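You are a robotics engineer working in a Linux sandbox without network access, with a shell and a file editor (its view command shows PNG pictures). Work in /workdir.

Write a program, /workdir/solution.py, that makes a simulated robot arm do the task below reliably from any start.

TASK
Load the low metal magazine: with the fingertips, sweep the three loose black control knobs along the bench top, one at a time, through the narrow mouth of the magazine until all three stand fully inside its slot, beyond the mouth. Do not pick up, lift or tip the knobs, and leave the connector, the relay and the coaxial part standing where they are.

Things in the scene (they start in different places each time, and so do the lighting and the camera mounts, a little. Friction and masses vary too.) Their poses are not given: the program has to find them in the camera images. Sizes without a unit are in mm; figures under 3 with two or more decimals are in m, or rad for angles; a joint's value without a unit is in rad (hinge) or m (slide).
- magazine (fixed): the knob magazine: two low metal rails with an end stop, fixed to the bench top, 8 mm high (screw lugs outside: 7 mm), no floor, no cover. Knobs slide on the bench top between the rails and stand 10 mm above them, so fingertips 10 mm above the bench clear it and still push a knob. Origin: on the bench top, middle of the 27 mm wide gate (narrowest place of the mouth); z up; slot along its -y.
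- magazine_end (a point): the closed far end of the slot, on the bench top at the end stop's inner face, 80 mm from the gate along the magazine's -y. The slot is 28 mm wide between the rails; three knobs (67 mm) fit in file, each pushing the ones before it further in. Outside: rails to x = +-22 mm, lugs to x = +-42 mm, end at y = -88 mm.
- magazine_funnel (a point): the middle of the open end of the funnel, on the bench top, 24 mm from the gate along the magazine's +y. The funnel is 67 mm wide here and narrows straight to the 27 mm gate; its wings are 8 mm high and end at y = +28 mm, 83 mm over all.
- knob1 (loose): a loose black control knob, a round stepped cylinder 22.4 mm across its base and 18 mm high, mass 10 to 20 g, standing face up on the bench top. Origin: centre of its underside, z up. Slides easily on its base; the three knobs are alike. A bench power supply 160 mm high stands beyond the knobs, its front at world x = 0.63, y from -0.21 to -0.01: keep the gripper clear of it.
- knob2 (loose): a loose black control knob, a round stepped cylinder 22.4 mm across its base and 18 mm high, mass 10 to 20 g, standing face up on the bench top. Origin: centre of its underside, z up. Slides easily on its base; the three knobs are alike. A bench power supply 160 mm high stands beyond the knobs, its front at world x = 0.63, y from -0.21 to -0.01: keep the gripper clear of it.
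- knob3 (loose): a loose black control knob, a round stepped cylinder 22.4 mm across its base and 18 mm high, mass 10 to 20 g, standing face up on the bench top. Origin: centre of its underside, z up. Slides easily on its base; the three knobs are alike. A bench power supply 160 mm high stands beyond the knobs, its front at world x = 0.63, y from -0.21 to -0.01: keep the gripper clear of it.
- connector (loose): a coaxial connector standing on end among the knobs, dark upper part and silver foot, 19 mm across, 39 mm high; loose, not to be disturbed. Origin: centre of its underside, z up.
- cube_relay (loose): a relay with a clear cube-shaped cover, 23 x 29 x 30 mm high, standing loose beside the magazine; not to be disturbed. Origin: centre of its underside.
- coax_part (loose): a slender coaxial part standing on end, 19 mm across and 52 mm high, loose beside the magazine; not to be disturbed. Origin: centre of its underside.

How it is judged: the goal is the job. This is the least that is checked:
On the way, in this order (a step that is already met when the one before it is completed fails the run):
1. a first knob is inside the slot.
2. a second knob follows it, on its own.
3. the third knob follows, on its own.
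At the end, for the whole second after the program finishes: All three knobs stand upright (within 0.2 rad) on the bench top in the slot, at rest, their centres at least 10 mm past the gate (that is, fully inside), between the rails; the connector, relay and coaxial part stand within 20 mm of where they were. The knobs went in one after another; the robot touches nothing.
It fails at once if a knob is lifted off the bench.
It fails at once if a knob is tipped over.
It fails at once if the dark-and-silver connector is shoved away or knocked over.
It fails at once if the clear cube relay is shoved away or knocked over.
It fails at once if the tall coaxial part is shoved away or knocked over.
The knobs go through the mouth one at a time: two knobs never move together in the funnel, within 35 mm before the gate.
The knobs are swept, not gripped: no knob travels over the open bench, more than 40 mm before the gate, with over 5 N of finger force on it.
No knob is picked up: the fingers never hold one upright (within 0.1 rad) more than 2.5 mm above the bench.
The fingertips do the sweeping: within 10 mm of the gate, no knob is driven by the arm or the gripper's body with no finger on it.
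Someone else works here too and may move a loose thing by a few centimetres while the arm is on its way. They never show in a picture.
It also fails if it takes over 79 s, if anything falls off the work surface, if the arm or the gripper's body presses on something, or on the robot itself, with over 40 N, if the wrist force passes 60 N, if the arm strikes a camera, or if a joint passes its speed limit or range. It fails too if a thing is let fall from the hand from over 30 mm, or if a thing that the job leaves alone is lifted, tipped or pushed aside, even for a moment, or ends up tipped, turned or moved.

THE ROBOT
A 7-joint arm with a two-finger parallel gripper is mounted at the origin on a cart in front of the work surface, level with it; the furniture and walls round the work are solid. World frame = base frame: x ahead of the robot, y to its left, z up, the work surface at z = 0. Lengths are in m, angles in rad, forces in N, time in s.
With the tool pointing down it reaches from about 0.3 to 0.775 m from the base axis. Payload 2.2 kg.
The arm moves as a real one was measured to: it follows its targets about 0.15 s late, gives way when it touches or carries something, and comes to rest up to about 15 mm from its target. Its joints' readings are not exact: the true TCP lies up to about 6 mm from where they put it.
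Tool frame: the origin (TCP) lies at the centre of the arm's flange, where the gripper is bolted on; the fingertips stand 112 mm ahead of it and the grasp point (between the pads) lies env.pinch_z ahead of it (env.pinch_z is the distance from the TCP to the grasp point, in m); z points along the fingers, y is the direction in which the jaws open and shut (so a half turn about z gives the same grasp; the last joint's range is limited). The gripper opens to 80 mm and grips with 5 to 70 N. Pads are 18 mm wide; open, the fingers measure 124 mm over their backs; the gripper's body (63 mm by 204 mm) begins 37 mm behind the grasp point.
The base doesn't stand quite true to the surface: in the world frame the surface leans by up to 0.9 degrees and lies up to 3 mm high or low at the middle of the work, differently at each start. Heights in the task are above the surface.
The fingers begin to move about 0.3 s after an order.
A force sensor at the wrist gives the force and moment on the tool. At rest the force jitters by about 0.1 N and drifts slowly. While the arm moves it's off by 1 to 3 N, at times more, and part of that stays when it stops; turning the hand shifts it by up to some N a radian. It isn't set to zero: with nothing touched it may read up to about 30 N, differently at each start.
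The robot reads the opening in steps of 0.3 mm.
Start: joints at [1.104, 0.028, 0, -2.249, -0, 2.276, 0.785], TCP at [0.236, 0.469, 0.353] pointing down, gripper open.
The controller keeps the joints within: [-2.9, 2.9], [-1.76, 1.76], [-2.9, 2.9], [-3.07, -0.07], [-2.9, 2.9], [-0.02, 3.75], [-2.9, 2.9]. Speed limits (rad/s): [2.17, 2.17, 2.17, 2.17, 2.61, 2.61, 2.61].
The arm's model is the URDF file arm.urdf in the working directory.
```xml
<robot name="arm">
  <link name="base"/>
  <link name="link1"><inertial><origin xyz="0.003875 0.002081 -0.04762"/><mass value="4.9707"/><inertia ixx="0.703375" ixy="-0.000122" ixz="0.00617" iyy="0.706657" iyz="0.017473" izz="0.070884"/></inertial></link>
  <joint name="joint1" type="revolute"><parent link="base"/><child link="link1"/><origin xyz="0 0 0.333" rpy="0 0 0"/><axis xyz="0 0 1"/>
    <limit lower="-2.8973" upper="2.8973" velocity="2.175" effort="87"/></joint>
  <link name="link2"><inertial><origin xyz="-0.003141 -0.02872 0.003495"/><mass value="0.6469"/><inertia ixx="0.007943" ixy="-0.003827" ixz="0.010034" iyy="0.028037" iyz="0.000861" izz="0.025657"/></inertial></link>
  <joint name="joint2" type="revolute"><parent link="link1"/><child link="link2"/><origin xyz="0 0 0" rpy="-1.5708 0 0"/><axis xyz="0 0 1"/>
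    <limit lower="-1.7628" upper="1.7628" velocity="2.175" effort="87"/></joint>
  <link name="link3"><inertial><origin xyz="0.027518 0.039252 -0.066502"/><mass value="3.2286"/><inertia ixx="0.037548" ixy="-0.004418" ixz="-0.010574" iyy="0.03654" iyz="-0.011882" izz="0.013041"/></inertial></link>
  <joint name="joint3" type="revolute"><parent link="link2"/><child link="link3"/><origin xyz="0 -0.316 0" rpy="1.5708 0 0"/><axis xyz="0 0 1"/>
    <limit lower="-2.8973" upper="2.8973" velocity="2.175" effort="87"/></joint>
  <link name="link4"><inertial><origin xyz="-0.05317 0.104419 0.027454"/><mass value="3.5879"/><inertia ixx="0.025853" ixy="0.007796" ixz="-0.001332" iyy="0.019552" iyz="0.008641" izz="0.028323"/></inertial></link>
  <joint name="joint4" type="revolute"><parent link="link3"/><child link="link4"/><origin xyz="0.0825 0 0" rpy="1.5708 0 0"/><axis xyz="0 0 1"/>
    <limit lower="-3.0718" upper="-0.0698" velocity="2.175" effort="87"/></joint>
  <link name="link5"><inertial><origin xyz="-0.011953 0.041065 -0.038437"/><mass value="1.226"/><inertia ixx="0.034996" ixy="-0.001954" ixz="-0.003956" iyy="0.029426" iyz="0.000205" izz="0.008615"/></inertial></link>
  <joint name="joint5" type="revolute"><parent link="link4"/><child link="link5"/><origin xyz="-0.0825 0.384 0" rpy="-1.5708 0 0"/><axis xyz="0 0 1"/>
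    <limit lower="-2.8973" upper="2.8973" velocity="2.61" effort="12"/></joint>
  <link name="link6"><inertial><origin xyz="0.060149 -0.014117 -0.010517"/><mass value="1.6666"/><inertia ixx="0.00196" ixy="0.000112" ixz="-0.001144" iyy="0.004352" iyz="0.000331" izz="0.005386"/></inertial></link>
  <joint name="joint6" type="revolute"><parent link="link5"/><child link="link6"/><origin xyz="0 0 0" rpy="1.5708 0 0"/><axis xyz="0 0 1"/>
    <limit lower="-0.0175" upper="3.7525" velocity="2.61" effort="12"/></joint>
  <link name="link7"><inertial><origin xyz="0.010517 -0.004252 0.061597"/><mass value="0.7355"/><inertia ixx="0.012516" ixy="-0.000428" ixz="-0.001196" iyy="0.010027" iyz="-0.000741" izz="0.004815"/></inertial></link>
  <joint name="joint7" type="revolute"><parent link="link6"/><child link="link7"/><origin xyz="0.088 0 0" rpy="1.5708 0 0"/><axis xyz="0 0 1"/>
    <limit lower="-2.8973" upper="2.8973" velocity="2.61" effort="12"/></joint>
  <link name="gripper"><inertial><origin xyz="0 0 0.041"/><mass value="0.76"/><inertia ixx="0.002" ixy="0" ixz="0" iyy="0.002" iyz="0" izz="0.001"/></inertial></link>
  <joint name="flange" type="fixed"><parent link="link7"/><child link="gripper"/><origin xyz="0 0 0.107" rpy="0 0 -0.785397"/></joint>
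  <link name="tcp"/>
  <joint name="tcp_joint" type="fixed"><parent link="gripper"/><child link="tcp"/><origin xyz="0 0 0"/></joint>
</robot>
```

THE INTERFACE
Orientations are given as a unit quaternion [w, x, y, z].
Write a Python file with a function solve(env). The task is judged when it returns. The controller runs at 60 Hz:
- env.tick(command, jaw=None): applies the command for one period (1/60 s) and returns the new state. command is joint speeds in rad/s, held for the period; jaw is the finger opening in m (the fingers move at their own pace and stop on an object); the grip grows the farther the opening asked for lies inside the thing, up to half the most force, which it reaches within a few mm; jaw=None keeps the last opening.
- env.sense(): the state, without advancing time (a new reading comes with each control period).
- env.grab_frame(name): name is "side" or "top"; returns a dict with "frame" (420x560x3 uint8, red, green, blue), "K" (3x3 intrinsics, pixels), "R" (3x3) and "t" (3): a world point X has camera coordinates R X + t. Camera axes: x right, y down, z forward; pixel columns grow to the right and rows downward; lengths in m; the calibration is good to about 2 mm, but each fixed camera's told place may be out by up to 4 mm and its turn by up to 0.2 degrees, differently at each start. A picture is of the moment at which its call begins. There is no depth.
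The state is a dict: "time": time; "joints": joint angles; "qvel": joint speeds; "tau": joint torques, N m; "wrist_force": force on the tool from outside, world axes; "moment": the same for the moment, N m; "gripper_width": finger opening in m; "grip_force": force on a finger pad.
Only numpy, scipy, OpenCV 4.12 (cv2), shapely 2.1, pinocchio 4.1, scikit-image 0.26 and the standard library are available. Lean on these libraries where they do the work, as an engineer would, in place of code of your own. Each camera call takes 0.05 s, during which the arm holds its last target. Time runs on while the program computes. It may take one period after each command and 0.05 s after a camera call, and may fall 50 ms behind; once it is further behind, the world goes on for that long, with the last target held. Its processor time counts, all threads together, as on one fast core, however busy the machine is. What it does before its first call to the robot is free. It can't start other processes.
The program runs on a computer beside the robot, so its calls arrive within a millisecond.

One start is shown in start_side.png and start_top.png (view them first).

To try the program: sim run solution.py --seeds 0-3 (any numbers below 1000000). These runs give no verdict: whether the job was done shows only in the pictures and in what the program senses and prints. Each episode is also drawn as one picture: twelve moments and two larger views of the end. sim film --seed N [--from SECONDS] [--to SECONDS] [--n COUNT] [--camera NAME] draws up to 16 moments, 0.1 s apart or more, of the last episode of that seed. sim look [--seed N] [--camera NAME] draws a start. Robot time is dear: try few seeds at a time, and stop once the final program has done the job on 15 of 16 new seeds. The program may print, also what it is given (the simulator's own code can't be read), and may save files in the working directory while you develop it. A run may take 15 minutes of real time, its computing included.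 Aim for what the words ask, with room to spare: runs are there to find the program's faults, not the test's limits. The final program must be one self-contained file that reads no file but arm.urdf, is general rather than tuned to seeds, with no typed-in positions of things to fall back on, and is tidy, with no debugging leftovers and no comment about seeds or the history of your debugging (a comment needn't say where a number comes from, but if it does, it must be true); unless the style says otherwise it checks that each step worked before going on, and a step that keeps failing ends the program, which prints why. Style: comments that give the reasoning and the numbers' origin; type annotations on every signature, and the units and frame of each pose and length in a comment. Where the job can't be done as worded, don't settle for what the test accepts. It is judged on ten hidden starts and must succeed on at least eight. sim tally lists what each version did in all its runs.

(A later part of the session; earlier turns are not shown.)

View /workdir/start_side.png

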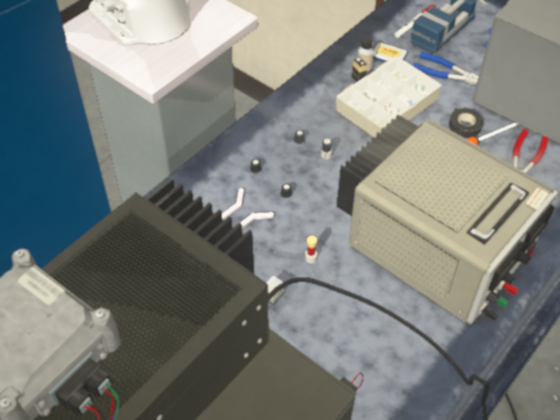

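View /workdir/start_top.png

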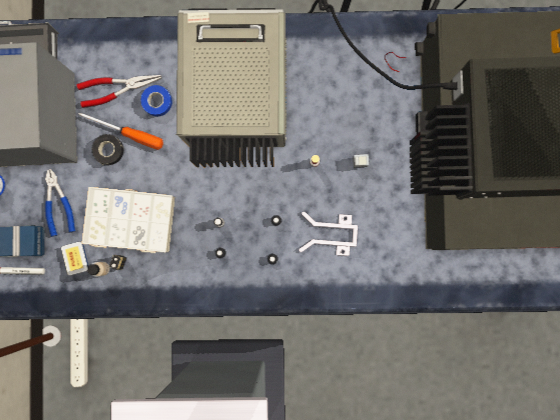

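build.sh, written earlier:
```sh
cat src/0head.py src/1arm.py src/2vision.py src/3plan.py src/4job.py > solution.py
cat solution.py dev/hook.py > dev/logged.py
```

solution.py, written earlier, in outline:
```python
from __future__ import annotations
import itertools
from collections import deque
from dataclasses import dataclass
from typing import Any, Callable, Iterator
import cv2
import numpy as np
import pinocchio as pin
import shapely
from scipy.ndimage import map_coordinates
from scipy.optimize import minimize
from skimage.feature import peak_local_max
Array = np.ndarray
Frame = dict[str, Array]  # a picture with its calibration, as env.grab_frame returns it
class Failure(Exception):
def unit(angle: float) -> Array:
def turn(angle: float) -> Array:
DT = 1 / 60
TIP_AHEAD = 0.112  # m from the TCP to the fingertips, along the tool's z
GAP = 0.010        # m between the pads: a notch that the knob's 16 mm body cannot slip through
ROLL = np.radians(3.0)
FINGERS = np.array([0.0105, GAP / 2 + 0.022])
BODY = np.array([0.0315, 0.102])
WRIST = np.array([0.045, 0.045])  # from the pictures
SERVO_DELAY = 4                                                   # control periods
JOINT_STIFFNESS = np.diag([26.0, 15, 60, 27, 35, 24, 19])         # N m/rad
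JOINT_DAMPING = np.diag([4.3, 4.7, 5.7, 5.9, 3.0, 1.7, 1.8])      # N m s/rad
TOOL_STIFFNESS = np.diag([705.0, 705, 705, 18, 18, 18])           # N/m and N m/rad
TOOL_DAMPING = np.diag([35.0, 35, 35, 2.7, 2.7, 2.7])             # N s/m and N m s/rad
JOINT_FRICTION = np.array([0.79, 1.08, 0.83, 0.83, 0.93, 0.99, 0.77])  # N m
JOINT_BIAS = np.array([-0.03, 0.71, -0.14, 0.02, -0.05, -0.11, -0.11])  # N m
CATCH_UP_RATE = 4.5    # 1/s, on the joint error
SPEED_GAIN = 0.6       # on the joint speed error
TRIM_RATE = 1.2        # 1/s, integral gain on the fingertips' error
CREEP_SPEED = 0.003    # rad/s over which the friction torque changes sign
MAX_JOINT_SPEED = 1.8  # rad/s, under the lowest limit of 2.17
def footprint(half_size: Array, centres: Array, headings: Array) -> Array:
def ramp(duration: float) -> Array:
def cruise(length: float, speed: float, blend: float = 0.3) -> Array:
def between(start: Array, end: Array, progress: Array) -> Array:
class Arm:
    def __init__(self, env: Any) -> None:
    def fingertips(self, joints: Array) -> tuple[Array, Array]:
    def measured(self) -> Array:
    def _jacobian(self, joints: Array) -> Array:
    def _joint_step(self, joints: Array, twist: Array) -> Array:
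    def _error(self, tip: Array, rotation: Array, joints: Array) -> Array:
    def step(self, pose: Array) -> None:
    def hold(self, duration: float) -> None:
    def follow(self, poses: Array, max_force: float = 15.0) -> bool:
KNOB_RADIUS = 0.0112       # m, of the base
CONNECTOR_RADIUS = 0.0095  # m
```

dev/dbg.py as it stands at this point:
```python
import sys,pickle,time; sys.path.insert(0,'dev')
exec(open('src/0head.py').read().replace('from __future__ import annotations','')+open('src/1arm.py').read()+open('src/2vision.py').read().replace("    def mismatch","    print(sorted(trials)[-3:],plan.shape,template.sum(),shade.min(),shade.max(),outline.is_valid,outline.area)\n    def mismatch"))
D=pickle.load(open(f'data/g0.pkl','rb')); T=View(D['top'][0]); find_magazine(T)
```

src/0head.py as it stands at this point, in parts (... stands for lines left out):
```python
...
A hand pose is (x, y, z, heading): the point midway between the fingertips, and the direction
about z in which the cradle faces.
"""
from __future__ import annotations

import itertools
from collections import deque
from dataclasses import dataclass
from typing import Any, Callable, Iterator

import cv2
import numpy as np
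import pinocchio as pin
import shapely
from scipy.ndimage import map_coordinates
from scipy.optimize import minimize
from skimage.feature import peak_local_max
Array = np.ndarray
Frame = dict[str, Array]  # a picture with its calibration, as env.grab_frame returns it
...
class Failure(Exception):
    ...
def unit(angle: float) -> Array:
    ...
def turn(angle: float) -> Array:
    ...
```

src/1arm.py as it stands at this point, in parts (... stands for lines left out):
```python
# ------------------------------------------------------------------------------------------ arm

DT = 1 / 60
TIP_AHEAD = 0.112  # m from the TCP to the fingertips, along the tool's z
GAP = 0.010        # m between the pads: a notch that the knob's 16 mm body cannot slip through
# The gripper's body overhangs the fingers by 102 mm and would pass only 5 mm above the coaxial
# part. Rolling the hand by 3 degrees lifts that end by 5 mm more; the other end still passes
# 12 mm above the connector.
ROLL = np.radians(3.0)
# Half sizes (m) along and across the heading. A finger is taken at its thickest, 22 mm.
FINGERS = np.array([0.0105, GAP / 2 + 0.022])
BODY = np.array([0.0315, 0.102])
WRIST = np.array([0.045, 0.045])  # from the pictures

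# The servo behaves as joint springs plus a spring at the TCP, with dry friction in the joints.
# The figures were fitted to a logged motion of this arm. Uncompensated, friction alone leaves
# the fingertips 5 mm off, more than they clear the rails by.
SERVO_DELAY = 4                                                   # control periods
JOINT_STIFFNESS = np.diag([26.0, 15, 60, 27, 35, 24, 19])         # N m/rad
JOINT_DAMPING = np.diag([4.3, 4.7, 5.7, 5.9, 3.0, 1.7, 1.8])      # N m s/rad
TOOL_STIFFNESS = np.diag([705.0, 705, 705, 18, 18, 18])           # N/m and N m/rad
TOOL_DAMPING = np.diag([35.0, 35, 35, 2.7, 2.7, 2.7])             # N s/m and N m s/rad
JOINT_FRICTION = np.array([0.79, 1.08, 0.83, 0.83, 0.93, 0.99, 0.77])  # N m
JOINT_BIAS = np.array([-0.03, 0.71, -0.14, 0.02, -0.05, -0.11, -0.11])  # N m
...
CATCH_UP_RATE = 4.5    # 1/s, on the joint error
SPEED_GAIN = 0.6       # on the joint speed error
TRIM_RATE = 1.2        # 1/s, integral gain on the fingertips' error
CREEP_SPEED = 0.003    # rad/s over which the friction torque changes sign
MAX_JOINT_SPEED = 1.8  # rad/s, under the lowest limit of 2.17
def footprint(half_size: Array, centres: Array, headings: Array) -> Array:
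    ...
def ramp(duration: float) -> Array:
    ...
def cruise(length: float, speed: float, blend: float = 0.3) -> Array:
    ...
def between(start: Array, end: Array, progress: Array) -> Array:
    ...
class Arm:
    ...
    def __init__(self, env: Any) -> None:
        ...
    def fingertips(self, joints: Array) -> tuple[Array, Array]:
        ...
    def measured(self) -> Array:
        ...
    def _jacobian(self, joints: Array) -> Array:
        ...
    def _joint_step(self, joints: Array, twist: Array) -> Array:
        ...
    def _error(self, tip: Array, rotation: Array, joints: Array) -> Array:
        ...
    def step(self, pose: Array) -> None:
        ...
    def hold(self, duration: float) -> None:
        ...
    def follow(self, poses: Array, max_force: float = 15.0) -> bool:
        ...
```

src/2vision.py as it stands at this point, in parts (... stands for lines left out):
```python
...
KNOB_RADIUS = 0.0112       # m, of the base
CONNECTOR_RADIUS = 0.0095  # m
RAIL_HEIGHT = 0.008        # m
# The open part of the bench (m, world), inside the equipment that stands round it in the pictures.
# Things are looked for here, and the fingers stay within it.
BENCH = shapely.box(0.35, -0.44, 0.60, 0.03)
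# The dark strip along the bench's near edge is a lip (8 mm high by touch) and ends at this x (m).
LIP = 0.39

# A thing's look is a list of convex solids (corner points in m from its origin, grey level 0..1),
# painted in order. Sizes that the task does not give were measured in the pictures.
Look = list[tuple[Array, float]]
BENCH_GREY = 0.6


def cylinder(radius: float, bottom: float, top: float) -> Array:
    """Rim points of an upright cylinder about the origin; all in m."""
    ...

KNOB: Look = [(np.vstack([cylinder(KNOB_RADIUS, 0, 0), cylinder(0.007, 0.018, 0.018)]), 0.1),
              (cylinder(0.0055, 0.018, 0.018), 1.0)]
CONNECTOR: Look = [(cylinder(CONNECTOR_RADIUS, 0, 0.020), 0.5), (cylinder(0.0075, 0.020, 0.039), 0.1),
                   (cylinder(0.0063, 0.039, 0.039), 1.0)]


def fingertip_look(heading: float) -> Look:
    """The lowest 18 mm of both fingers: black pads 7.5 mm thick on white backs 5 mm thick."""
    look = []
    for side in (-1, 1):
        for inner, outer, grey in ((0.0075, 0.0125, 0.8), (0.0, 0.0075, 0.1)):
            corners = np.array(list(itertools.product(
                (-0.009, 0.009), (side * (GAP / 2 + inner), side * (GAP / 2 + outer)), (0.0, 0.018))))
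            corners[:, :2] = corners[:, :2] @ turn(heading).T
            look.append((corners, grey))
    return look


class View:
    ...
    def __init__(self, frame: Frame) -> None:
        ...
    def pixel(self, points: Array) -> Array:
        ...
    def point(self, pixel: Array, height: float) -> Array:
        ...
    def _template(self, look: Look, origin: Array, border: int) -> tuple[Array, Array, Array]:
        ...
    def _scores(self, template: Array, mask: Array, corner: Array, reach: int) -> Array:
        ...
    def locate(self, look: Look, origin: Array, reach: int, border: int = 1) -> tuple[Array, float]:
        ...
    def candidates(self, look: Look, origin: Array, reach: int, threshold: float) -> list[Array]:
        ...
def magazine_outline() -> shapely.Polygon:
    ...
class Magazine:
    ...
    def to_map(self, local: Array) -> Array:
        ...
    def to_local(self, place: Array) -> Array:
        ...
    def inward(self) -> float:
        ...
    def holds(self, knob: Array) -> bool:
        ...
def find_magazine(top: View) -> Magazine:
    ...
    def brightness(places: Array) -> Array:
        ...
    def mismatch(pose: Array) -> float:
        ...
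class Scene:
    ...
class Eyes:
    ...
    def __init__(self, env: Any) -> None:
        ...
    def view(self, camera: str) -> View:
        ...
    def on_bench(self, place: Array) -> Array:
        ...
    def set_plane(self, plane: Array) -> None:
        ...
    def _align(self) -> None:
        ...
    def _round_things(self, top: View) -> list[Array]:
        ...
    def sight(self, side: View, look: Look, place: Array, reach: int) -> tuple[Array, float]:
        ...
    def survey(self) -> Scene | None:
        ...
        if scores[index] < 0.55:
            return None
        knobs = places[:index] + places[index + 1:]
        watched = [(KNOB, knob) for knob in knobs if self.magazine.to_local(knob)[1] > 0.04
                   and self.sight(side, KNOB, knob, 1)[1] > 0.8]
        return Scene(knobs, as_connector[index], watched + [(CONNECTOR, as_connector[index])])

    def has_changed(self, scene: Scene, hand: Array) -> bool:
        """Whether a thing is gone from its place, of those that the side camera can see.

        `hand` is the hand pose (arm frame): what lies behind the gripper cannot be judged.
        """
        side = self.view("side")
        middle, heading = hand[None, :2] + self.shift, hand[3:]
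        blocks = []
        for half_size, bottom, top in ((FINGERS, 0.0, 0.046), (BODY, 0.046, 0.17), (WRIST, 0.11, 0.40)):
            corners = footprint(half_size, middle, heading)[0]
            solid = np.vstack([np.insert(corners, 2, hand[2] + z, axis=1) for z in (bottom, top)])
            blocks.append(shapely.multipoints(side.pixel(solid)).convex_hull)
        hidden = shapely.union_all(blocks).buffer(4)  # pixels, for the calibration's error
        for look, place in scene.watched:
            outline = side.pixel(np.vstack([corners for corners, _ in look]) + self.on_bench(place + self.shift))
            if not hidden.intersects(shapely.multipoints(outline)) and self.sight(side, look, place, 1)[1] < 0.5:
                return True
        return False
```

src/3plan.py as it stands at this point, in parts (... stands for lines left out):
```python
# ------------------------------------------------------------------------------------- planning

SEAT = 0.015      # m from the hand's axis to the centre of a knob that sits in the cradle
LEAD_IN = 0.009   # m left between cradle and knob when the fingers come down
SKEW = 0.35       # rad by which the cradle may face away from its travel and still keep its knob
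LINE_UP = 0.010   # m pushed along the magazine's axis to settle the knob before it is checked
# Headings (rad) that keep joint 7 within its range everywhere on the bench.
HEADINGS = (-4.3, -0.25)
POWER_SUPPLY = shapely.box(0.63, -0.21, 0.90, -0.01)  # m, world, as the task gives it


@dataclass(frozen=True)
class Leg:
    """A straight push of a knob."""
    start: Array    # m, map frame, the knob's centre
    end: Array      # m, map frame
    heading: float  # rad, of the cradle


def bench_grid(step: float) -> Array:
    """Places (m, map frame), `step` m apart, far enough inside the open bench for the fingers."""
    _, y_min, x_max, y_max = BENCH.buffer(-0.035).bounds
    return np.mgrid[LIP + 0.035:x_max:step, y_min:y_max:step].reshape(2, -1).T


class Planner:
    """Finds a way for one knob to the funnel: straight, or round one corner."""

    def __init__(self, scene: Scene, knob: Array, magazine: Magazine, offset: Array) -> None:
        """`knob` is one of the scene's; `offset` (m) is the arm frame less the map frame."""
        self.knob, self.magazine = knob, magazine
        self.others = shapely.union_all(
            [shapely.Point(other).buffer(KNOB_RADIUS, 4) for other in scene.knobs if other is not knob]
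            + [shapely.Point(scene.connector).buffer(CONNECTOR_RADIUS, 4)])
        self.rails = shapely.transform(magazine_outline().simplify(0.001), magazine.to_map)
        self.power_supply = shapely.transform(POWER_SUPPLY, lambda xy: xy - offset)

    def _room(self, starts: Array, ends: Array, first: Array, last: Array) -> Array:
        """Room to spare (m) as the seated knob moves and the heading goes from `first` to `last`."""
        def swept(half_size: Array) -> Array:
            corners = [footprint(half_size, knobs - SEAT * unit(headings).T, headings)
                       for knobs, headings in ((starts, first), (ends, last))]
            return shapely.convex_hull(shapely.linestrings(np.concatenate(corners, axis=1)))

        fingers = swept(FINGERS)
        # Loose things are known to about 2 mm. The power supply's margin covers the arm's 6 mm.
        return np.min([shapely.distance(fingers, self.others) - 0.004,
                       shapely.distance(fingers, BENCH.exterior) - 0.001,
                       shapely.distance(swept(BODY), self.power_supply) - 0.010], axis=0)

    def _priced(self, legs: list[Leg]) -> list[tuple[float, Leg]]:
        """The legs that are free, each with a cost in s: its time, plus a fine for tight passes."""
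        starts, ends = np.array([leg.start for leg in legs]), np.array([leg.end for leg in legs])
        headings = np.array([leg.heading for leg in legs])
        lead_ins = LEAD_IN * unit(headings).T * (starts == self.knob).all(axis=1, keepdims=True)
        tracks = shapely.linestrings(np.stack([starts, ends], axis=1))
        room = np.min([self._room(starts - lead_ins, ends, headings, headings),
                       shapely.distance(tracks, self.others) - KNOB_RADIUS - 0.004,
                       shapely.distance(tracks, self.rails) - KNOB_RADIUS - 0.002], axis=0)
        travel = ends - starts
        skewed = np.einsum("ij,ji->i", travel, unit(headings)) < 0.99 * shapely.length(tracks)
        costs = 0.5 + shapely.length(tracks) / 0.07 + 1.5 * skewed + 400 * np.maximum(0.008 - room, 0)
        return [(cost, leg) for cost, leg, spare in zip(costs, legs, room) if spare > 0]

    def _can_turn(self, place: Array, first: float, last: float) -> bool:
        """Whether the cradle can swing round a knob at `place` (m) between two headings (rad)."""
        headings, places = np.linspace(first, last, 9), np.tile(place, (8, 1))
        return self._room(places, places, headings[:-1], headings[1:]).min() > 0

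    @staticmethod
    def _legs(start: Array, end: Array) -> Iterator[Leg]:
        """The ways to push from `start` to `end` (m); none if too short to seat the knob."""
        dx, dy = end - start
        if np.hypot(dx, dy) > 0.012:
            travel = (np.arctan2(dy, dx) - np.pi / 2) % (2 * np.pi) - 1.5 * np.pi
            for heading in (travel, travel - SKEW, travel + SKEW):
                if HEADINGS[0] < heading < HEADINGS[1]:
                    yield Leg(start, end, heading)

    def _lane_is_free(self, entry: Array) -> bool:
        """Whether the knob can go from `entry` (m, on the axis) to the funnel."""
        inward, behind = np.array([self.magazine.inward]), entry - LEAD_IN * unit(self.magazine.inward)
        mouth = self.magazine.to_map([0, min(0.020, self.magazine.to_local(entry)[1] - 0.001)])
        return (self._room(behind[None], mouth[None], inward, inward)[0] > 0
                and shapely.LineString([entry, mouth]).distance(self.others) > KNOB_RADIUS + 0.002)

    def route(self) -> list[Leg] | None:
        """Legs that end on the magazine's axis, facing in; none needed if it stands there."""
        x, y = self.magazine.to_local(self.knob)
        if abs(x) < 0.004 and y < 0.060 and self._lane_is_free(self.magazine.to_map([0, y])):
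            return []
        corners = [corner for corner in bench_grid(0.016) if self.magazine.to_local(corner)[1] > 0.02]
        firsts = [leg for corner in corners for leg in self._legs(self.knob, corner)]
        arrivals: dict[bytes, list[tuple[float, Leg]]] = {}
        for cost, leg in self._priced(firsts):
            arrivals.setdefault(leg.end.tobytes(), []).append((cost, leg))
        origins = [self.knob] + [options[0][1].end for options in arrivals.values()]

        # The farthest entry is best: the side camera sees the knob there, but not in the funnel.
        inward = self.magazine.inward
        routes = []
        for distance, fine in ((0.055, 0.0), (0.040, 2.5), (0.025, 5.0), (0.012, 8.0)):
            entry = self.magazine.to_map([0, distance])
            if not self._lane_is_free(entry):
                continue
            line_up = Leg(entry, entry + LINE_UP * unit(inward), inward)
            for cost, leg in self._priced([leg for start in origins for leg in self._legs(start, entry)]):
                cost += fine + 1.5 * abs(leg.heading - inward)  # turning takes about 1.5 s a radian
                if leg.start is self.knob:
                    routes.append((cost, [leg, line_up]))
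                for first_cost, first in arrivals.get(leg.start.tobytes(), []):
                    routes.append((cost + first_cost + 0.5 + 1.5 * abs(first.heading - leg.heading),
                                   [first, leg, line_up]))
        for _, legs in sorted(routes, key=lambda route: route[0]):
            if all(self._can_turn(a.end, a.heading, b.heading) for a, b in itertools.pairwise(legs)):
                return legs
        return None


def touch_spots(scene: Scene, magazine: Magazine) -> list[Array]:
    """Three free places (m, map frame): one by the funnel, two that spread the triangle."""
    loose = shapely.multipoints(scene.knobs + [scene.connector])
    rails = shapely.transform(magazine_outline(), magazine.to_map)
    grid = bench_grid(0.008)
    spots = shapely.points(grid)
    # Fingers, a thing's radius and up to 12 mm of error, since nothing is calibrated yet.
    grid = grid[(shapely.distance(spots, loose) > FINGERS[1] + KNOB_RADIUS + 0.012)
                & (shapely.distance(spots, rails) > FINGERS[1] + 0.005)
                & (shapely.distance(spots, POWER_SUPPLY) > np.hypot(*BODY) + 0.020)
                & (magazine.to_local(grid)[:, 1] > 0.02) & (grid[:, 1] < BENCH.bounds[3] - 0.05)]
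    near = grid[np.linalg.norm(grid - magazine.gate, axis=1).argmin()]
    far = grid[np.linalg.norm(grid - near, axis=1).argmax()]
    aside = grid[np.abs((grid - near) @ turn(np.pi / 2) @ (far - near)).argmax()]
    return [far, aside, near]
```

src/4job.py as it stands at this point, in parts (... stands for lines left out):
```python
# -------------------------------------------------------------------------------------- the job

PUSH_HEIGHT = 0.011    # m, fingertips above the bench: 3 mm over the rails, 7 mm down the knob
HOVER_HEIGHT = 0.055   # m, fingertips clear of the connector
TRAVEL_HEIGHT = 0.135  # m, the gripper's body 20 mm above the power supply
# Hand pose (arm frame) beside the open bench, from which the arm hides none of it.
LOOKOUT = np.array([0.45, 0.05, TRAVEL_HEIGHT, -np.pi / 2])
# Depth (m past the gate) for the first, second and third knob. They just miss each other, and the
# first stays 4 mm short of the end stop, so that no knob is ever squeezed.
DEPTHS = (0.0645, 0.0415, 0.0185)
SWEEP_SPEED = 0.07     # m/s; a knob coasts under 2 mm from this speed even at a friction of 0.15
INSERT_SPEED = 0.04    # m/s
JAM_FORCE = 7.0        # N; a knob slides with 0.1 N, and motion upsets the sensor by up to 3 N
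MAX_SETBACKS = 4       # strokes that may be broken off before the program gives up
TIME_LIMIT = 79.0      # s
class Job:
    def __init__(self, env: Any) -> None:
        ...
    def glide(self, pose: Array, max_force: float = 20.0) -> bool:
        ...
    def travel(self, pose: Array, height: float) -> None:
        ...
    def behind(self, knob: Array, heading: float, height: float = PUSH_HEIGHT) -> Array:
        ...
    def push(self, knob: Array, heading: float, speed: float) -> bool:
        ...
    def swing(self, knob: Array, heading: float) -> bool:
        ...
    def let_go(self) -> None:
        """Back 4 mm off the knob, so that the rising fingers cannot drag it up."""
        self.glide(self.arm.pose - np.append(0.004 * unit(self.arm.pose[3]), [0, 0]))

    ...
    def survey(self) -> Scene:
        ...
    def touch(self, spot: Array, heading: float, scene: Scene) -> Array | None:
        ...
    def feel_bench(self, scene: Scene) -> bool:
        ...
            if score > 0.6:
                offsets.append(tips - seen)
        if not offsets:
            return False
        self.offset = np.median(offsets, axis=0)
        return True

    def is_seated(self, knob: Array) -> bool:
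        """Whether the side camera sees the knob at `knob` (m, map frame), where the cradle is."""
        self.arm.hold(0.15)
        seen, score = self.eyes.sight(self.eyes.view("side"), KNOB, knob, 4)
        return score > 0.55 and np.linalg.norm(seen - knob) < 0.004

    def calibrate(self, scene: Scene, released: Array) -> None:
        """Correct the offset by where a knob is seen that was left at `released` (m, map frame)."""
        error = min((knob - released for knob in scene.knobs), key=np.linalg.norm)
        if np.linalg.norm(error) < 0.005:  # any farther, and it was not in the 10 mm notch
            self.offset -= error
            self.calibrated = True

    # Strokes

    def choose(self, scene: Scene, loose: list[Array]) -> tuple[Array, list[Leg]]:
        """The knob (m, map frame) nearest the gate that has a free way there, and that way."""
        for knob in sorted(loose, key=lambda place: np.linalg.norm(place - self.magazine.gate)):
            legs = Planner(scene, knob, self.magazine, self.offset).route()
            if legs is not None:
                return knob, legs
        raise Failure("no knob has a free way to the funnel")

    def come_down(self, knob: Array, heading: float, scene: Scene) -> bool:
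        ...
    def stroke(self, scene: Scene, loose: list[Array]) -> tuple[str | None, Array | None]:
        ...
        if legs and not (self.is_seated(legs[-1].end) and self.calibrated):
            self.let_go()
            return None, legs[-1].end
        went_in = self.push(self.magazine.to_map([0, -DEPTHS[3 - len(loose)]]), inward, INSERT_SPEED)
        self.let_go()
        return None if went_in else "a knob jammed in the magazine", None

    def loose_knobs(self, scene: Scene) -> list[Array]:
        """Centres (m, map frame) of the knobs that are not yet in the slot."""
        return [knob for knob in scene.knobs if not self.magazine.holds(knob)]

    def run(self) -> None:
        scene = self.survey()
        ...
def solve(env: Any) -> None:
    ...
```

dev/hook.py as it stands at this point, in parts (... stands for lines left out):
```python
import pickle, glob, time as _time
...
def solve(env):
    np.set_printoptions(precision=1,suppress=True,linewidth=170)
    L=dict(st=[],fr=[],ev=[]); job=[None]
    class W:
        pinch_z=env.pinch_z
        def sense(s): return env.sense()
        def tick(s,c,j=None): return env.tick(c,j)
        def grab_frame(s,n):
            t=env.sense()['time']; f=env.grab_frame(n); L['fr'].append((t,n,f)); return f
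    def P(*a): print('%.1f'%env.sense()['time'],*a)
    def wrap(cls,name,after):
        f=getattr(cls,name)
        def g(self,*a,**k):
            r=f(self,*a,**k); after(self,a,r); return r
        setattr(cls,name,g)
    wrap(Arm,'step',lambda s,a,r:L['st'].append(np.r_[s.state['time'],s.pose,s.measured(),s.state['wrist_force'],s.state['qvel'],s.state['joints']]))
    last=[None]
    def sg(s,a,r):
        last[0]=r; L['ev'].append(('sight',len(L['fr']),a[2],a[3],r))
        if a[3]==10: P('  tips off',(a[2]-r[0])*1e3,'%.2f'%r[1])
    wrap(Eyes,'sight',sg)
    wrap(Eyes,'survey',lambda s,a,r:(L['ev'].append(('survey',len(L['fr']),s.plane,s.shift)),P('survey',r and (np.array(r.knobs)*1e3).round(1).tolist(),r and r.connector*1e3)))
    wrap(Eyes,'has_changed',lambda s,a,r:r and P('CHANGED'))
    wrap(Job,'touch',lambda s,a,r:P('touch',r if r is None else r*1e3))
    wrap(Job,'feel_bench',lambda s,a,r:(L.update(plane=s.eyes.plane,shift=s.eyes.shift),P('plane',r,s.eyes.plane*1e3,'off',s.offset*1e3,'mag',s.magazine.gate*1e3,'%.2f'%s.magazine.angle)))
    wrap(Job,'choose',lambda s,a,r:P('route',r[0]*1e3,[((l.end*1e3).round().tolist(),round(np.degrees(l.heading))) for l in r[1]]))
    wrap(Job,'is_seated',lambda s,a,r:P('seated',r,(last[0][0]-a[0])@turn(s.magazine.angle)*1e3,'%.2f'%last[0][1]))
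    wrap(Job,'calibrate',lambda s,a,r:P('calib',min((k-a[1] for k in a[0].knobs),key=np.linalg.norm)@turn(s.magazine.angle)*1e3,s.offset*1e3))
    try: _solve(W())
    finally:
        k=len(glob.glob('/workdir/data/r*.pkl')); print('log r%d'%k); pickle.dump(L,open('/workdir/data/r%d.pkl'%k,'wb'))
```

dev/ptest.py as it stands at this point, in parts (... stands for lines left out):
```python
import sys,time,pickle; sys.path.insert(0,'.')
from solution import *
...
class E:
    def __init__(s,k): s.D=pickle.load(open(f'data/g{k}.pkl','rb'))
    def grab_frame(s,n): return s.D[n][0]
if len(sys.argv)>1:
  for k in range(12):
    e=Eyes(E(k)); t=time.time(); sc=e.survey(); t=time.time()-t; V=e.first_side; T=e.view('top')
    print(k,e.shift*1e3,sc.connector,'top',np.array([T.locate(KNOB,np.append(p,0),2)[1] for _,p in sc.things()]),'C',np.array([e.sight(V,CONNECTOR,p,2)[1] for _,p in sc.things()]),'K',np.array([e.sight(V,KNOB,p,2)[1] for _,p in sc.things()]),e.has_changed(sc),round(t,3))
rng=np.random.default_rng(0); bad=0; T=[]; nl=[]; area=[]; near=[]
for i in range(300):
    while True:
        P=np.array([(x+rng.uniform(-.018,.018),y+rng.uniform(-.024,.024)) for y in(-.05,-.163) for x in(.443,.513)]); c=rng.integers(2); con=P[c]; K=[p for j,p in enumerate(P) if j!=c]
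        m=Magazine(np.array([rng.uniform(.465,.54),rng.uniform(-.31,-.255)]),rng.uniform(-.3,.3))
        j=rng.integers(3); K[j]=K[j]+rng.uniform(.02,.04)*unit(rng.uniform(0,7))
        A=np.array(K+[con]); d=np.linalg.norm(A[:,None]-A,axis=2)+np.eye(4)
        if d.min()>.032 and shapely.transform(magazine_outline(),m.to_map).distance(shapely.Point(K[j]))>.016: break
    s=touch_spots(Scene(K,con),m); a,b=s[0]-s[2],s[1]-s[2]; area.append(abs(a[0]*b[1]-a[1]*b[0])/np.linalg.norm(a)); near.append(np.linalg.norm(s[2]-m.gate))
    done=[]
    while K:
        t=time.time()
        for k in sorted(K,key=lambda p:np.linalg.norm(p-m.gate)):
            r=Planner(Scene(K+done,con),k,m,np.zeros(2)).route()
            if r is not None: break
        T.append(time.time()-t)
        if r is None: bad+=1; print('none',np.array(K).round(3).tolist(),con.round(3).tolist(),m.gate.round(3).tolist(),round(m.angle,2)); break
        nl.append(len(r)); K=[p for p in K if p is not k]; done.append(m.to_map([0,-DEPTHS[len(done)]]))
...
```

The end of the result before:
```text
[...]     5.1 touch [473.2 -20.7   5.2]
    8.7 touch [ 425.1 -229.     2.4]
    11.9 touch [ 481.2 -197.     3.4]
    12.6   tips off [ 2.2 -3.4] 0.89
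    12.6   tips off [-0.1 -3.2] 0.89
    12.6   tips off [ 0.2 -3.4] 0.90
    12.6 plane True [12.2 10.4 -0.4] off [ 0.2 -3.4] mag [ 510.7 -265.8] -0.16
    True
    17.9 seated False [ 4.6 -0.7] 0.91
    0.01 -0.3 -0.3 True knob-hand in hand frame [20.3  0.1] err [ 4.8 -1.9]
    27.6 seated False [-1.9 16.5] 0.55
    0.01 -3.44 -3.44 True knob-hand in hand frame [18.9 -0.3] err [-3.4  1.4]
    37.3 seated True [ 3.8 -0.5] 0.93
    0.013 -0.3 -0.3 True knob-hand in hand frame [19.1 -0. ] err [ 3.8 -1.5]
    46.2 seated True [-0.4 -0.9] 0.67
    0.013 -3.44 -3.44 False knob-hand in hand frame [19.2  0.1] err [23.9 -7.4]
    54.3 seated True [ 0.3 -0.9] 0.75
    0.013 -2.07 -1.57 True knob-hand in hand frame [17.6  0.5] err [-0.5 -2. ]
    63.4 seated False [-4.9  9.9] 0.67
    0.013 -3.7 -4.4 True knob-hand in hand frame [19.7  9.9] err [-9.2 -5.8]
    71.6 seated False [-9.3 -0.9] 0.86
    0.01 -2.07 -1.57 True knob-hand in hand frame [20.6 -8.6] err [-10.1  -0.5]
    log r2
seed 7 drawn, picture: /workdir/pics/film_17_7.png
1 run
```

```bash
cd /workdir; cp solution.py dev/exp4.py; cat >> dev/exp4.py <<'E'
def run(self):
    global GAP,SEAT
    sc=self.survey(); print(self.feel_bench(sc)); h=-np.pi/2
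    k=min(sc.knobs,key=lambda p:np.linalg.norm(p-[.439,-.146])); GAP=.032; SEAT=0
    self.travel(self.behind(k,h),.06)
    for z in (.009,.011,.013,.015,.0165):
        GAP=.028; self.arm.hold(.6); self.glide(self.behind(k,h,z)); self.arm.hold(.2)
        while self.arm.state['grip_force']<1 and GAP>.008: GAP-=.0002; self.arm.hold(1/60)
        self.arm.hold(.4); print(z,self.arm.state['gripper_width'],self.arm.state['grip_force'])
    GAP=.028; self.arm.hold(.8); SEAT=.017
    for gap,hd,tr,L in [(.016,-.3,-.3,.03),(.016,-3.44,-3.44,.025),(.016,-2.17,-1.57,.06),(.016,-4.0,-4.6,.05)]:
        self.travel(self.arm.pose,.06); GAP=gap; sc.watched=[]
        self.come_down(k,hd,sc); self.push(k+.003*unit(hd),hd,.05); e=k+L*unit(tr); ok=self.push(e,hd,.06); self.is_seated(e); m=self.arm.measured()
        self.let_go(); self.travel(self.arm.pose,.135); self.travel(np.array([.45,0.02,.135,(hd-1.57)/2]),.135); self.arm.hold(.1)
        k=min(self.eyes._round_things(self.eyes.view('top')),key=lambda p:np.linalg.norm(p-e))
        print(gap,hd,tr,ok,'knob-hand in hand frame',(k+self.offset-m[:2])@turn(m[3])*1e3,'err',(k-e)*1e3)
Job.run=run
E
cat dev/hook.py >> dev/exp4.py; sim run dev/exp4.py --seeds 7
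python3 - <<'E'
import pickle,numpy as np,cv2,sys
sys.path.insert(0,'.'); from solution import *
ims=[]
for r in (2,3):
  L=pickle.load(open(f'data/r{r}.pkl','rb'))
  for e in L['ev']:
    if e[0]=='sight' and e[3]==4:
        f=L['fr'][e[1]-1][2]; V=View(f); p=e[2]+L['shift']; c=V.pixel(np.append(p,L['plane']@np.append(p,1)+.018))
        ims.append(cv2.resize(cv2.getRectSubPix(f['frame'],(60,60),tuple(c)),None,fx=6,fy=6,interpolation=cv2.INTER_CUBIC))
while len(ims)%4: ims.append(ims[0]*0)
cv2.imwrite('pics/f.png',np.vstack([np.hstack(ims[i:i+4]) for i in range(0,len(ims),4)])[...,::-1])
E
```

View /workdir/pics/f.png

```text
seed 7: ran (65.55 s, 0.05 s of it while the program computed)
  peaks (forces smoothed over 0.04 s; joint_speed as a share of its limit): {'wrist_N': 9.16, 'joint_speed': 0.61}
  printed:
    2.2 survey [[522.7, -166.3], [438.9, -146.2], [437.6, -57.3]] [528.2 -40.1]
    5.1 touch [473.2 -20.7   5.2]
    8.7 touch [ 425.1 -229.     2.4]
    11.9 touch [ 481.2 -197.     3.4]
    12.6   tips off [ 2.2 -3.4] 0.89
    12.6   tips off [-0.1 -3.2] 0.89
    12.6   tips off [ 0.2 -3.4] 0.90
    12.6 plane True [12.2 10.4 -0.4] off [ 0.2 -3.4] mag [ 510.7 -265.8] -0.16
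    True
    0.009 0.02142 34.92617703974247
    0.011 0.021105000000000002 34.96100351214409
    0.013 0.02079 34.97969426214695
    0.015 0.020475 34.993428736925125
    0.0165 0.017955000000000002 2.485215851402245
    33.7 seated True [ 0.6 -0.4] 0.93
    0.016 -0.3 -0.3 True knob-hand in hand frame [18. -0.] err [ 0.8 -0.7]
    43.4 seated False [ 0.1 14.6] 0.62
    0.016 -3.44 -3.44 True knob-hand in hand frame [16.6 -0.1] err [ 0.6 -0. ]
    51.2 seated True [0.5 0.1] 0.92
    0.016 -2.17 -1.57 True knob-hand in hand frame [17.6  1.1] err [ 0.7 -0.6]
    60.6 seated True [0.9 0.8] 0.83
    0.016 -4.0 -4.6 True knob-hand in hand frame [16.4 -1. ] err [1.1 0.2]
    log r3
seed 7 drawn, picture: /workdir/pics/film_18_7.png
1 run
```

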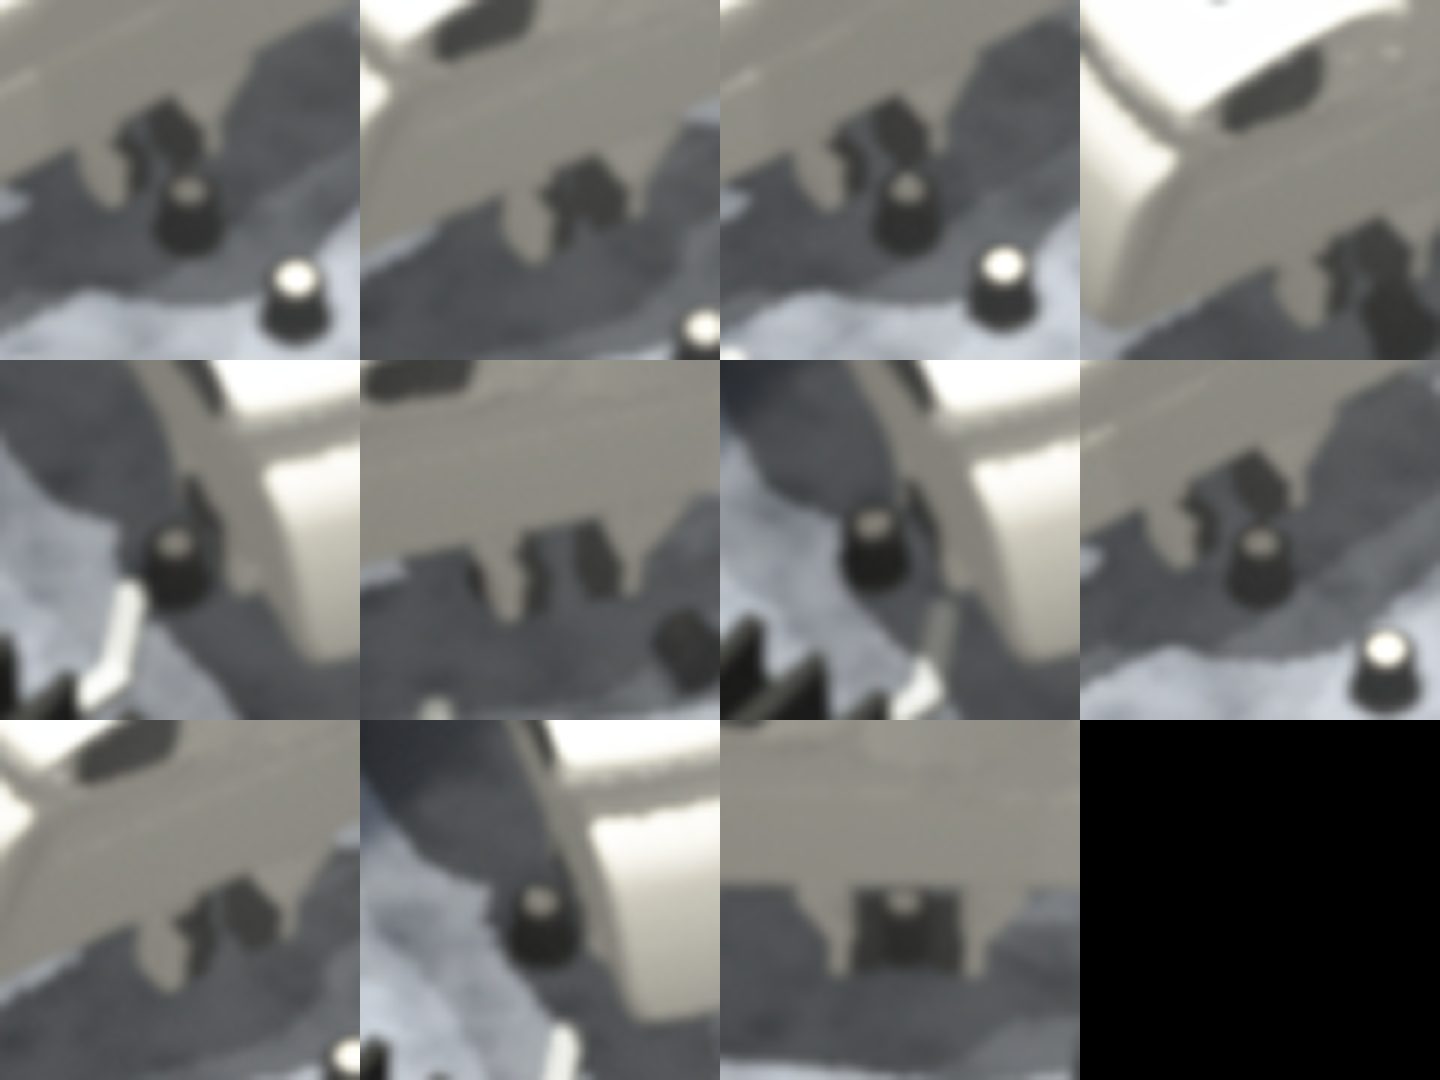

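```bash
cd /workdir; python3 - <<'E'
s=open('src/0head.py').read()
s=s.replace("import dataclass","import dataclass, replace").replace("Any, Callable, Iterator","Any, Iterator")
open('src/0head.py','w').write(s)

s=open('src/1arm.py').read()
s=s.replace("GAP = 0.010        # m between the pads: a notch that the knob's 16 mm body cannot slip through\n",
"""# m between the pads. Measured with the jaws, a knob is 21 mm wide where it is pushed, so it rests
# on the two inner edges, about 48 degrees to either side, and is caught from up to 8 mm off centre.
GAP = 0.016
""")
s=s.replace("""# Half sizes (m) along and across the heading. A finger is taken at its thickest, 22 mm.
FINGERS = np.array([0.0105, GAP / 2 + 0.022])
""","""# Half sizes (m) along and across the heading; those that the task does not give are from pictures.
TIPS = np.array([0.0095, GAP / 2 + 0.013])     # the fingers as high up as a knob reaches
FINGERS = np.array([0.0105, GAP / 2 + 0.022])  # the fingers at their thickest
""").replace("0.045])  # from the pictures","0.045])")
open('src/1arm.py','w').write(s)

s=open('src/2vision.py').read()
a=s.index("    def has_changed")
s=s[:a]+'''    def _is_hidden(self, look: Look, place: Array, hand: Array, margin: float) -> bool:
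        """Whether the side camera's view of a thing at `place` (m, map frame) is blocked.

        The hand (pose in the arm frame) blocks it if it is within `margin` m of the lines of
        sight to the thing's foot and cap.
        """
        if place[1] < SIDE_HORIZON:
            return True
        for half_size, bottom, top in ((FINGERS, 0.0, 0.046), (BODY, 0.046, 0.17), (WRIST, 0.11, 0.40)):
            block = shapely.Polygon(footprint(half_size, hand[None, :2], hand[3:])[0])
            for start in self.on_bench(place) + np.array([np.zeros(3), cap_of(look)]):
                ray = self.first_side.position - start
                rises = np.maximum(hand[2] + np.array([bottom, top]) - start[2], 0)
                if block.distance(shapely.LineString(start[:2] + np.outer(rises, ray[:2] / ray[2]))) < margin:
                    return True
        return False

    def has_changed(self, scene: Scene, hand: Array) -> bool:
        """Whether a thing that is not hidden by the hand (pose, arm frame) has left its place."""
        side = self.view("side")
        return any(not self._is_hidden(look, place, hand, 0.014) and self.sight(side, look, place, 1)[1] < 0.5
                   for look, place in scene.watched)

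    def has_lost(self, knob: Array, hand: Array) -> bool:
        """Whether the knob is seen not to be in the cradle, at `knob` (m, map frame)."""
        seen, score = self.sight(self.view("side"), KNOB, knob, 6)
        if score > 0.75:
            return np.linalg.norm(seen - knob) > 0.0045  # a knob out of the notch is over 8 mm off
        return not self._is_hidden(KNOB, knob, hand, 0.005)


'''
s=s.replace('''LIP = 0.39
''','''LIP = 0.39
# The equipment beyond the magazine hides the bench from the side camera below this y (m).
SIDE_HORIZON = -0.26
''')
s=s.replace("def fingertip_look",'''def cap_of(look: Look) -> Array:
    """Centre (m, from the thing's origin) of its bright cap, the solid that is painted last."""
    return look[-1][0].mean(axis=0)


def fingertip_look''')
open('src/2vision.py','w').write(s)

s=open('src/3plan.py').read()
tail=s[s.index("def touch_spots"):]
s='''# ------------------------------------------------------------------------------------- planning

SEAT = 0.0172    # m from the hand's axis to the centre of a knob in the cradle (measured)
LEAD_IN = 0.008  # m left between cradle and knob when the fingers come down
LINE_UP = 0.010  # m pushed along the magazine's axis to settle the knob before it is checked
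# Angles (rad) by which the cradle may face away from its travel, to swing the gripper's body clear
# of the power supply. In trials the knob stayed seated at 0.6.
SKEWS = (0.0, -0.28, 0.28, -0.55, 0.55)
HEADINGS = (-4.3, -0.25)  # rad: these keep joint 7 within its range everywhere on the bench
# What is too tall for the gripper's body to pass over (m, world): the power supply as the task
# gives it, and the equipment beyond the magazine as triangulated from the two cameras.
TALL = shapely.union(shapely.box(0.63, -0.21, 0.90, -0.01), shapely.box(0.40, -0.90, 0.90, -0.45))


@dataclass(frozen=True)
class Leg:
    """A straight push of a knob."""
    start: Array         # m, map frame, the knob's centre
    end: Array           # m, map frame
    heading: float       # rad, of the cradle
    fresh: bool = False  # the fingers come down anew for it, rather than swing round the knob


def bench_grid(step: float) -> Array:
    """Places (m, map frame), `step` m apart, far enough inside the open bench for the fingers."""
    _, y_min, x_max, y_max = BENCH.buffer(-0.035).bounds
    return np.mgrid[LIP + 0.035:x_max:step, y_min:y_max:step].reshape(2, -1).T


class Planner:
    """Finds one knob's way into the slot: to the axis, straight or round one corner, and in.

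    Costs are roughly the seconds that a move takes, plus fines for skew and for tight passes.
    """

    def __init__(self, scene: Scene, knob: Array, magazine: Magazine, depth: float, offset: Array) -> None:
        """`knob` is one of the scene's, to go `depth` m in; `offset` (m) is arm less map frame."""
        self.knob, self.magazine = knob, magazine
        self.goal = magazine.to_map([0, -depth])
        others = [other for other in scene.knobs if other is not knob and not magazine.holds(other)]
        self.connector = shapely.Point(scene.connector).buffer(CONNECTOR_RADIUS, 4)
        self.loose = shapely.MultiPoint(others).buffer(KNOB_RADIUS, 4).union(self.connector)
        self.rails = shapely.transform(magazine_outline().simplify(0.001), magazine.to_map)
        self.tall = shapely.transform(TALL, lambda xy: xy - offset)

    def _room(self, starts: Array, ends: Array, first: Array, last: Array) -> Array:
        """Room to spare (m) for the hand, for each of several moves of the seated knob.

        The knob goes from `starts` to `ends` (m, map frame), the heading from `first` to `last`.
        """
        def swept(*half_sizes: Array) -> Array:
            corners = [footprint(half_size, knobs - SEAT * unit(headings).T, headings)
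                       for half_size in half_sizes for knobs, headings in ((starts, first), (ends, last))]
            return shapely.convex_hull(shapely.linestrings(np.concatenate(corners, axis=1)))

        tips = swept(TIPS)
        # Loose things are known to about 2 mm. The margin to tall things covers the arm's 6 mm.
        return np.min([shapely.distance(tips, self.loose) - 0.004,
                       shapely.distance(swept(FINGERS), self.connector) - 0.004,
                       shapely.distance(tips, BENCH.exterior) - 0.001,
                       shapely.distance(swept(BODY, WRIST), self.tall) - 0.010], axis=0)

    def _priced(self, legs: list[Leg], rail_margin: float = 0.003) -> list[tuple[float, Leg]]:
        """The legs that are free, each with its cost; the knob keeps `rail_margin` m off the rails."""
        if not legs:
            return []
        starts, ends = np.array([leg.start for leg in legs]), np.array([leg.end for leg in legs])
        headings = np.array([leg.heading for leg in legs])
        lead_ins = (LEAD_IN * np.array([leg.fresh for leg in legs]) * unit(headings)).T
        tracks = shapely.linestrings(np.stack([starts, ends], axis=1))
        room = np.min([self._room(starts - lead_ins, ends, headings, headings),
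                       shapely.distance(tracks, self.loose) - KNOB_RADIUS - 0.004,
                       shapely.distance(tracks, self.rails) - KNOB_RADIUS - rail_margin], axis=0)
        lengths = shapely.length(tracks)
        skew = 1 - np.einsum("ij,ji->i", ends - starts, unit(headings)) / lengths
        costs = 0.5 + lengths / 0.07 + 15 * skew + 50000 * np.maximum(0.008 - room, 0) ** 2
        return [(cost, leg) for cost, leg, spare in zip(costs, legs, room) if spare > 0]

    @staticmethod
    def _legs(start: Array, end: Array, fresh: bool) -> Iterator[Leg]:
        """The ways to push from `start` to `end` (m); none if too short to seat the knob."""
        dx, dy = end - start
        if np.hypot(dx, dy) > 0.010:
            for skew in SKEWS:
                heading = (np.arctan2(dy, dx) + skew - np.pi / 2) % (2 * np.pi) - 1.5 * np.pi
                if HEADINGS[0] < heading < HEADINGS[1]:
                    yield Leg(start, end, heading, fresh)

    def _insertions(self, distance: float, fresh: bool) -> list[tuple[float, Leg]]:
        """The free pushes along the axis from `distance` m before the gate, cheapest first."""
        legs = list(self._legs(self.magazine.to_map([0, distance]), self.goal, fresh))
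        return sorted(self._priced(legs, -np.inf), key=lambda priced: priced[0])

    def _joined(self, before: Leg, leg: Leg) -> tuple[float, Leg]:
        """How `leg` can follow `before`, and the extra cost: by a swing, or by lifting over."""
        headings, places = np.linspace(before.heading, leg.heading, 9), np.tile(leg.start, (8, 1))
        if self._room(places, places, headings[:-1], headings[1:]).min() > 0:
            return 0.0, leg
        anew = replace(leg, fresh=True)
        backed = (leg.start - LEAD_IN * unit(leg.heading))[None]
        return 4.0 if self._room(backed, backed, headings[-1:], headings[-1:])[0] > 0 else np.inf, anew

    def straight_in(self) -> list[Leg] | None:
        """The one leg for a knob that stands on the axis already, within the cradle's catch."""
        x, y = self.magazine.to_local(self.knob)
        options = self._insertions(y, True) if abs(x) < 0.005 and y < 0.065 else []
        return [options[0][1]] if options else None

    def route(self) -> list[Leg] | None:
        """The cheapest legs to the axis, followed by the leg along it into the slot."""
        corners = [corner for corner in bench_grid(0.016) if self.magazine.to_local(corner)[1] > 0.02]
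        arrivals: dict[bytes, list[tuple[float, Leg]]] = {}
        for cost, leg in self._priced([leg for corner in corners for leg in self._legs(self.knob, corner, True)]):
            arrivals.setdefault(leg.end.tobytes(), []).append((cost, leg))
        origins = [self.knob] + [options[0][1].end for options in arrivals.values()]

        routes = []
        for distance in (0.055, 0.040, 0.028, 0.018):
            insertions = self._insertions(distance, False)[:2]
            if not insertions:
                continue
            entry = insertions[0][1].start
            approaches = [leg for start in origins for leg in self._legs(start, entry, start is self.knob)]
            for cost, leg in self._priced(approaches):
                cost += 60 * (0.055 - distance)  # the sooner on the axis, the better it can be checked
                heads = [(0.0, [leg])] if leg.fresh else [
                    (first_cost + 0.5 + 1.5 * abs(first.heading - leg.heading), [first, leg])
                    for first_cost, first in arrivals[leg.start.tobytes()]]
                routes += [(cost + head_cost + last_cost + 1.5 * abs(leg.heading - last.heading), head + [last])
                           for head_cost, head in heads for last_cost, last in insertions]

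        # Testing the turns is slow, so routes are taken in order until none can be cheaper.
        best_cost, best = np.inf, None
        for cost, legs in sorted(routes, key=lambda route: route[0])[:600]:
            if cost >= best_cost:
                break
            extras, followers = zip(*itertools.starmap(self._joined, itertools.pairwise(legs)))
            if cost + sum(extras) < best_cost:
                best_cost, best = cost + sum(extras), [legs[0], *followers]
        return best


'''+tail.replace("POWER_SUPPLY","TALL").replace("FINGERS[1] + KNOB_RADIUS + 0.012","np.hypot(*TIPS) + KNOB_RADIUS + 0.016").replace("FINGERS[1] + 0.005","np.hypot(*TIPS) + 0.012").replace("# Fingers, a thing's radius and up to 12 mm of error, since nothing is calibrated yet.","# Nothing is calibrated yet: camera and arm together can be 12 mm out.")
open('src/3plan.py','w').write(s)

s=open('src/4job.py').read()
a=s.index("    def is_seated"); b=s.index("    def calibrate"); s=s[:a]+s[b:]
s=s.replace("PUSH_HEIGHT = 0.011    # m, fingertips above the bench: 3 mm over the rails, 7 mm down the knob","PUSH_HEIGHT = 0.0105   # m, the fingers' lowest corner above the bench: 2.5 mm over the rails")
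s=s.replace("< 0.005:  # any farther, and it was not in the 10 mm notch","< 0.006:  # any farther, and it was not in the notch")
a=s.index("    def choose"); b=s.index("    def loose_knobs")
s=s[:a]+'''    def choose(self, scene: Scene, loose: list[Array]) -> list[Leg]:
        """The way into the slot for the knob nearest the gate that has one."""
        for knob in sorted(loose, key=lambda place: np.linalg.norm(place - self.magazine.gate)):
            planner = Planner(scene, knob, self.magazine, DEPTHS[3 - len(loose)], self.offset)
            legs = (planner.straight_in() if self.calibrated else None) or planner.route()
            if legs:
                return legs
        raise Failure("no knob has a free way into the magazine")

    def come_down(self, leg: Leg, scene: Scene) -> bool:
        """Put the fingertips behind the leg's knob; False if things are not as they were seen."""
        start = leg.start - LEAD_IN * unit(leg.heading)
        self.travel(self.behind(start, leg.heading), TRAVEL_HEIGHT)
        for height in (0.030, PUSH_HEIGHT):  # m; the second look is from just above the knobs
            self.arm.hold(0.1)
            if self.eyes.has_changed(scene, self.arm.pose):
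                return False
            if not self.glide(self.behind(start, leg.heading, height), JAM_FORCE):
                return False
        self.arm.hold(0.1)
        # Meet the knob squarely, so that it is in the notch before any skewed travel begins.
        return self.push(leg.start, leg.heading, INSERT_SPEED)

    def stroke(self, scene: Scene, loose: list[Array]) -> tuple[str | None, Array | None]:
        """Sweep one knob to the funnel and, if its place is sure, on into the slot.

        Returns what went wrong, if anything, and the place (m, map frame) at which the knob was
        left if that is before the gate.
        """
        *legs, insertion = self.choose(scene, loose)
        if legs:
            lined_up = insertion.start + LINE_UP * unit(self.magazine.inward)
            legs.append(replace(insertion, end=lined_up))
        elif not self.come_down(insertion, scene):
            return "things were not as seen when the fingers came down", None
        for leg in legs:
            if leg.fresh:
                if leg is not legs[0]:
                    self.let_go()
                if not self.come_down(leg, scene):
                    return "things were not as seen when the fingers came down", None
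                scene = replace(scene, watched=[thing for thing in scene.watched if thing[1] is not leg.start])
            if not (self.swing(leg.start, leg.heading) and self.push(leg.end, leg.heading, SWEEP_SPEED)):
                self.let_go()
                return "the fingers met resistance on the open bench", None
        if legs:
            self.arm.hold(0.15)
            if self.eyes.has_lost(legs[-1].end, self.arm.pose) or not self.calibrated:
                self.let_go()
                return None, legs[-1].end
        went_in = self.push(insertion.end, insertion.heading, INSERT_SPEED)
        self.let_go()
        return None if went_in else "a knob jammed in the magazine", None

'''+s[b:]
s=s.replace('''drag it up."""
''','''drag it up."""
''')
open('src/4job.py','w').write(s)

s=open('dev/hook.py').read()
s=s.replace("P('route',r[0]*1e3,[((l.end*1e3).round().tolist(),round(np.degrees(l.heading))) for l in r[1]])","P('route',r[0].start*1e3,[((l.end*1e3).round().tolist(),round(np.degrees(l.heading)),'F'*l.fresh) for l in r])")
s=s.replace("wrap(Job,'is_seated',lambda s,a,r:P('seated'","wrap(Eyes,'has_lost',lambda s,a,r:P('lost'")
open('dev/hook.py','w').write(s)
s=open('dev/ptest.py').read()
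s=s.replace("Scene(K,con)","Scene(K,con,[])").replace("Scene(K+done,con),k,m,","Scene(K+done,con,[]),k,m,DEPTHS[len(done)],").replace("nl.append(len(r));","nl.append(len(r)+4*(sum(l.fresh for l in r)-1));").replace("if d.min()>.032","if K[j][0]>.405 and d.min()>.032")
open('dev/ptest.py','w').write(s)
E
sh dev/build.sh; OMP_NUM_THREADS=1 python3 dev/ptest.py
```

```text
none [[0.507, -0.026], [0.521, -0.111]] [0.457, -0.049] [0.537, -0.259] 0.15
none [[0.551, -0.147]] [0.434, -0.067] [0.494, -0.301] 0.23
none [[0.43, -0.001]] [0.496, -0.068] [0.508, -0.305] -0.22
none [[0.562, -0.129]] [0.45, -0.056] [0.501, -0.308] 0.15
none [[0.566, -0.168]] [0.441, -0.054] [0.54, -0.306] 0.12
none [[0.551, -0.172]] [0.502, -0.056] [0.524, -0.284] 0.03
none [[0.55, -0.063]] [0.437, -0.03] [0.538, -0.294] 0.14
none [[0.557, -0.141]] [0.432, -0.052] [0.488, -0.307] 0.24
none [[0.476, -0.011]] [0.458, -0.07] [0.531, -0.259] 0.09
none [[0.496, -0.035], [0.474, -0.142], [0.525, -0.177]] [0.45, -0.043] [0.538, -0.264] 0.25
none [[0.557, -0.185]] [0.444, -0.051] [0.478, -0.274] -0.22
none [[0.554, -0.181]] [0.502, -0.062] [0.487, -0.309] 0.14
none [[0.459, -0.034], [0.453, -0.183], [0.529, -0.125]] [0.522, -0.037] [0.536, -0.264] 0.09
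none [[0.551, -0.171]] [0.5, -0.033] [0.495, -0.276] 0.09
none [[0.558, -0.061]] [0.454, -0.066] [0.479, -0.309] -0.01
none [[0.556, -0.142]] [0.449, -0.043] [0.507, -0.259] -0.23
none [[0.559, -0.146]] [0.44, -0.027] [0.519, -0.282] 0.15
none [[0.556, -0.179]] [0.502, -0.046] [0.482, -0.264] 0.11
none [[0.552, -0.16]] [0.45, -0.05] [0.481, -0.3] 0.14
none [[0.557, -0.129]] [0.442, -0.072] [0.532, -0.265] 0.07
none [[0.551, -0.027]] [0.437, -0.057] [0.521, -0.261] -0.1
none [[0.55, -0.155]] [0.46, -0.028] [0.471, -0.259] -0.24
22 0.05808982049952672 0.4640476703643799 [  0   0 622 141   0   0  57  53] [18.91 42.09 66.57] [ 48.6   84.98 148.26]
```

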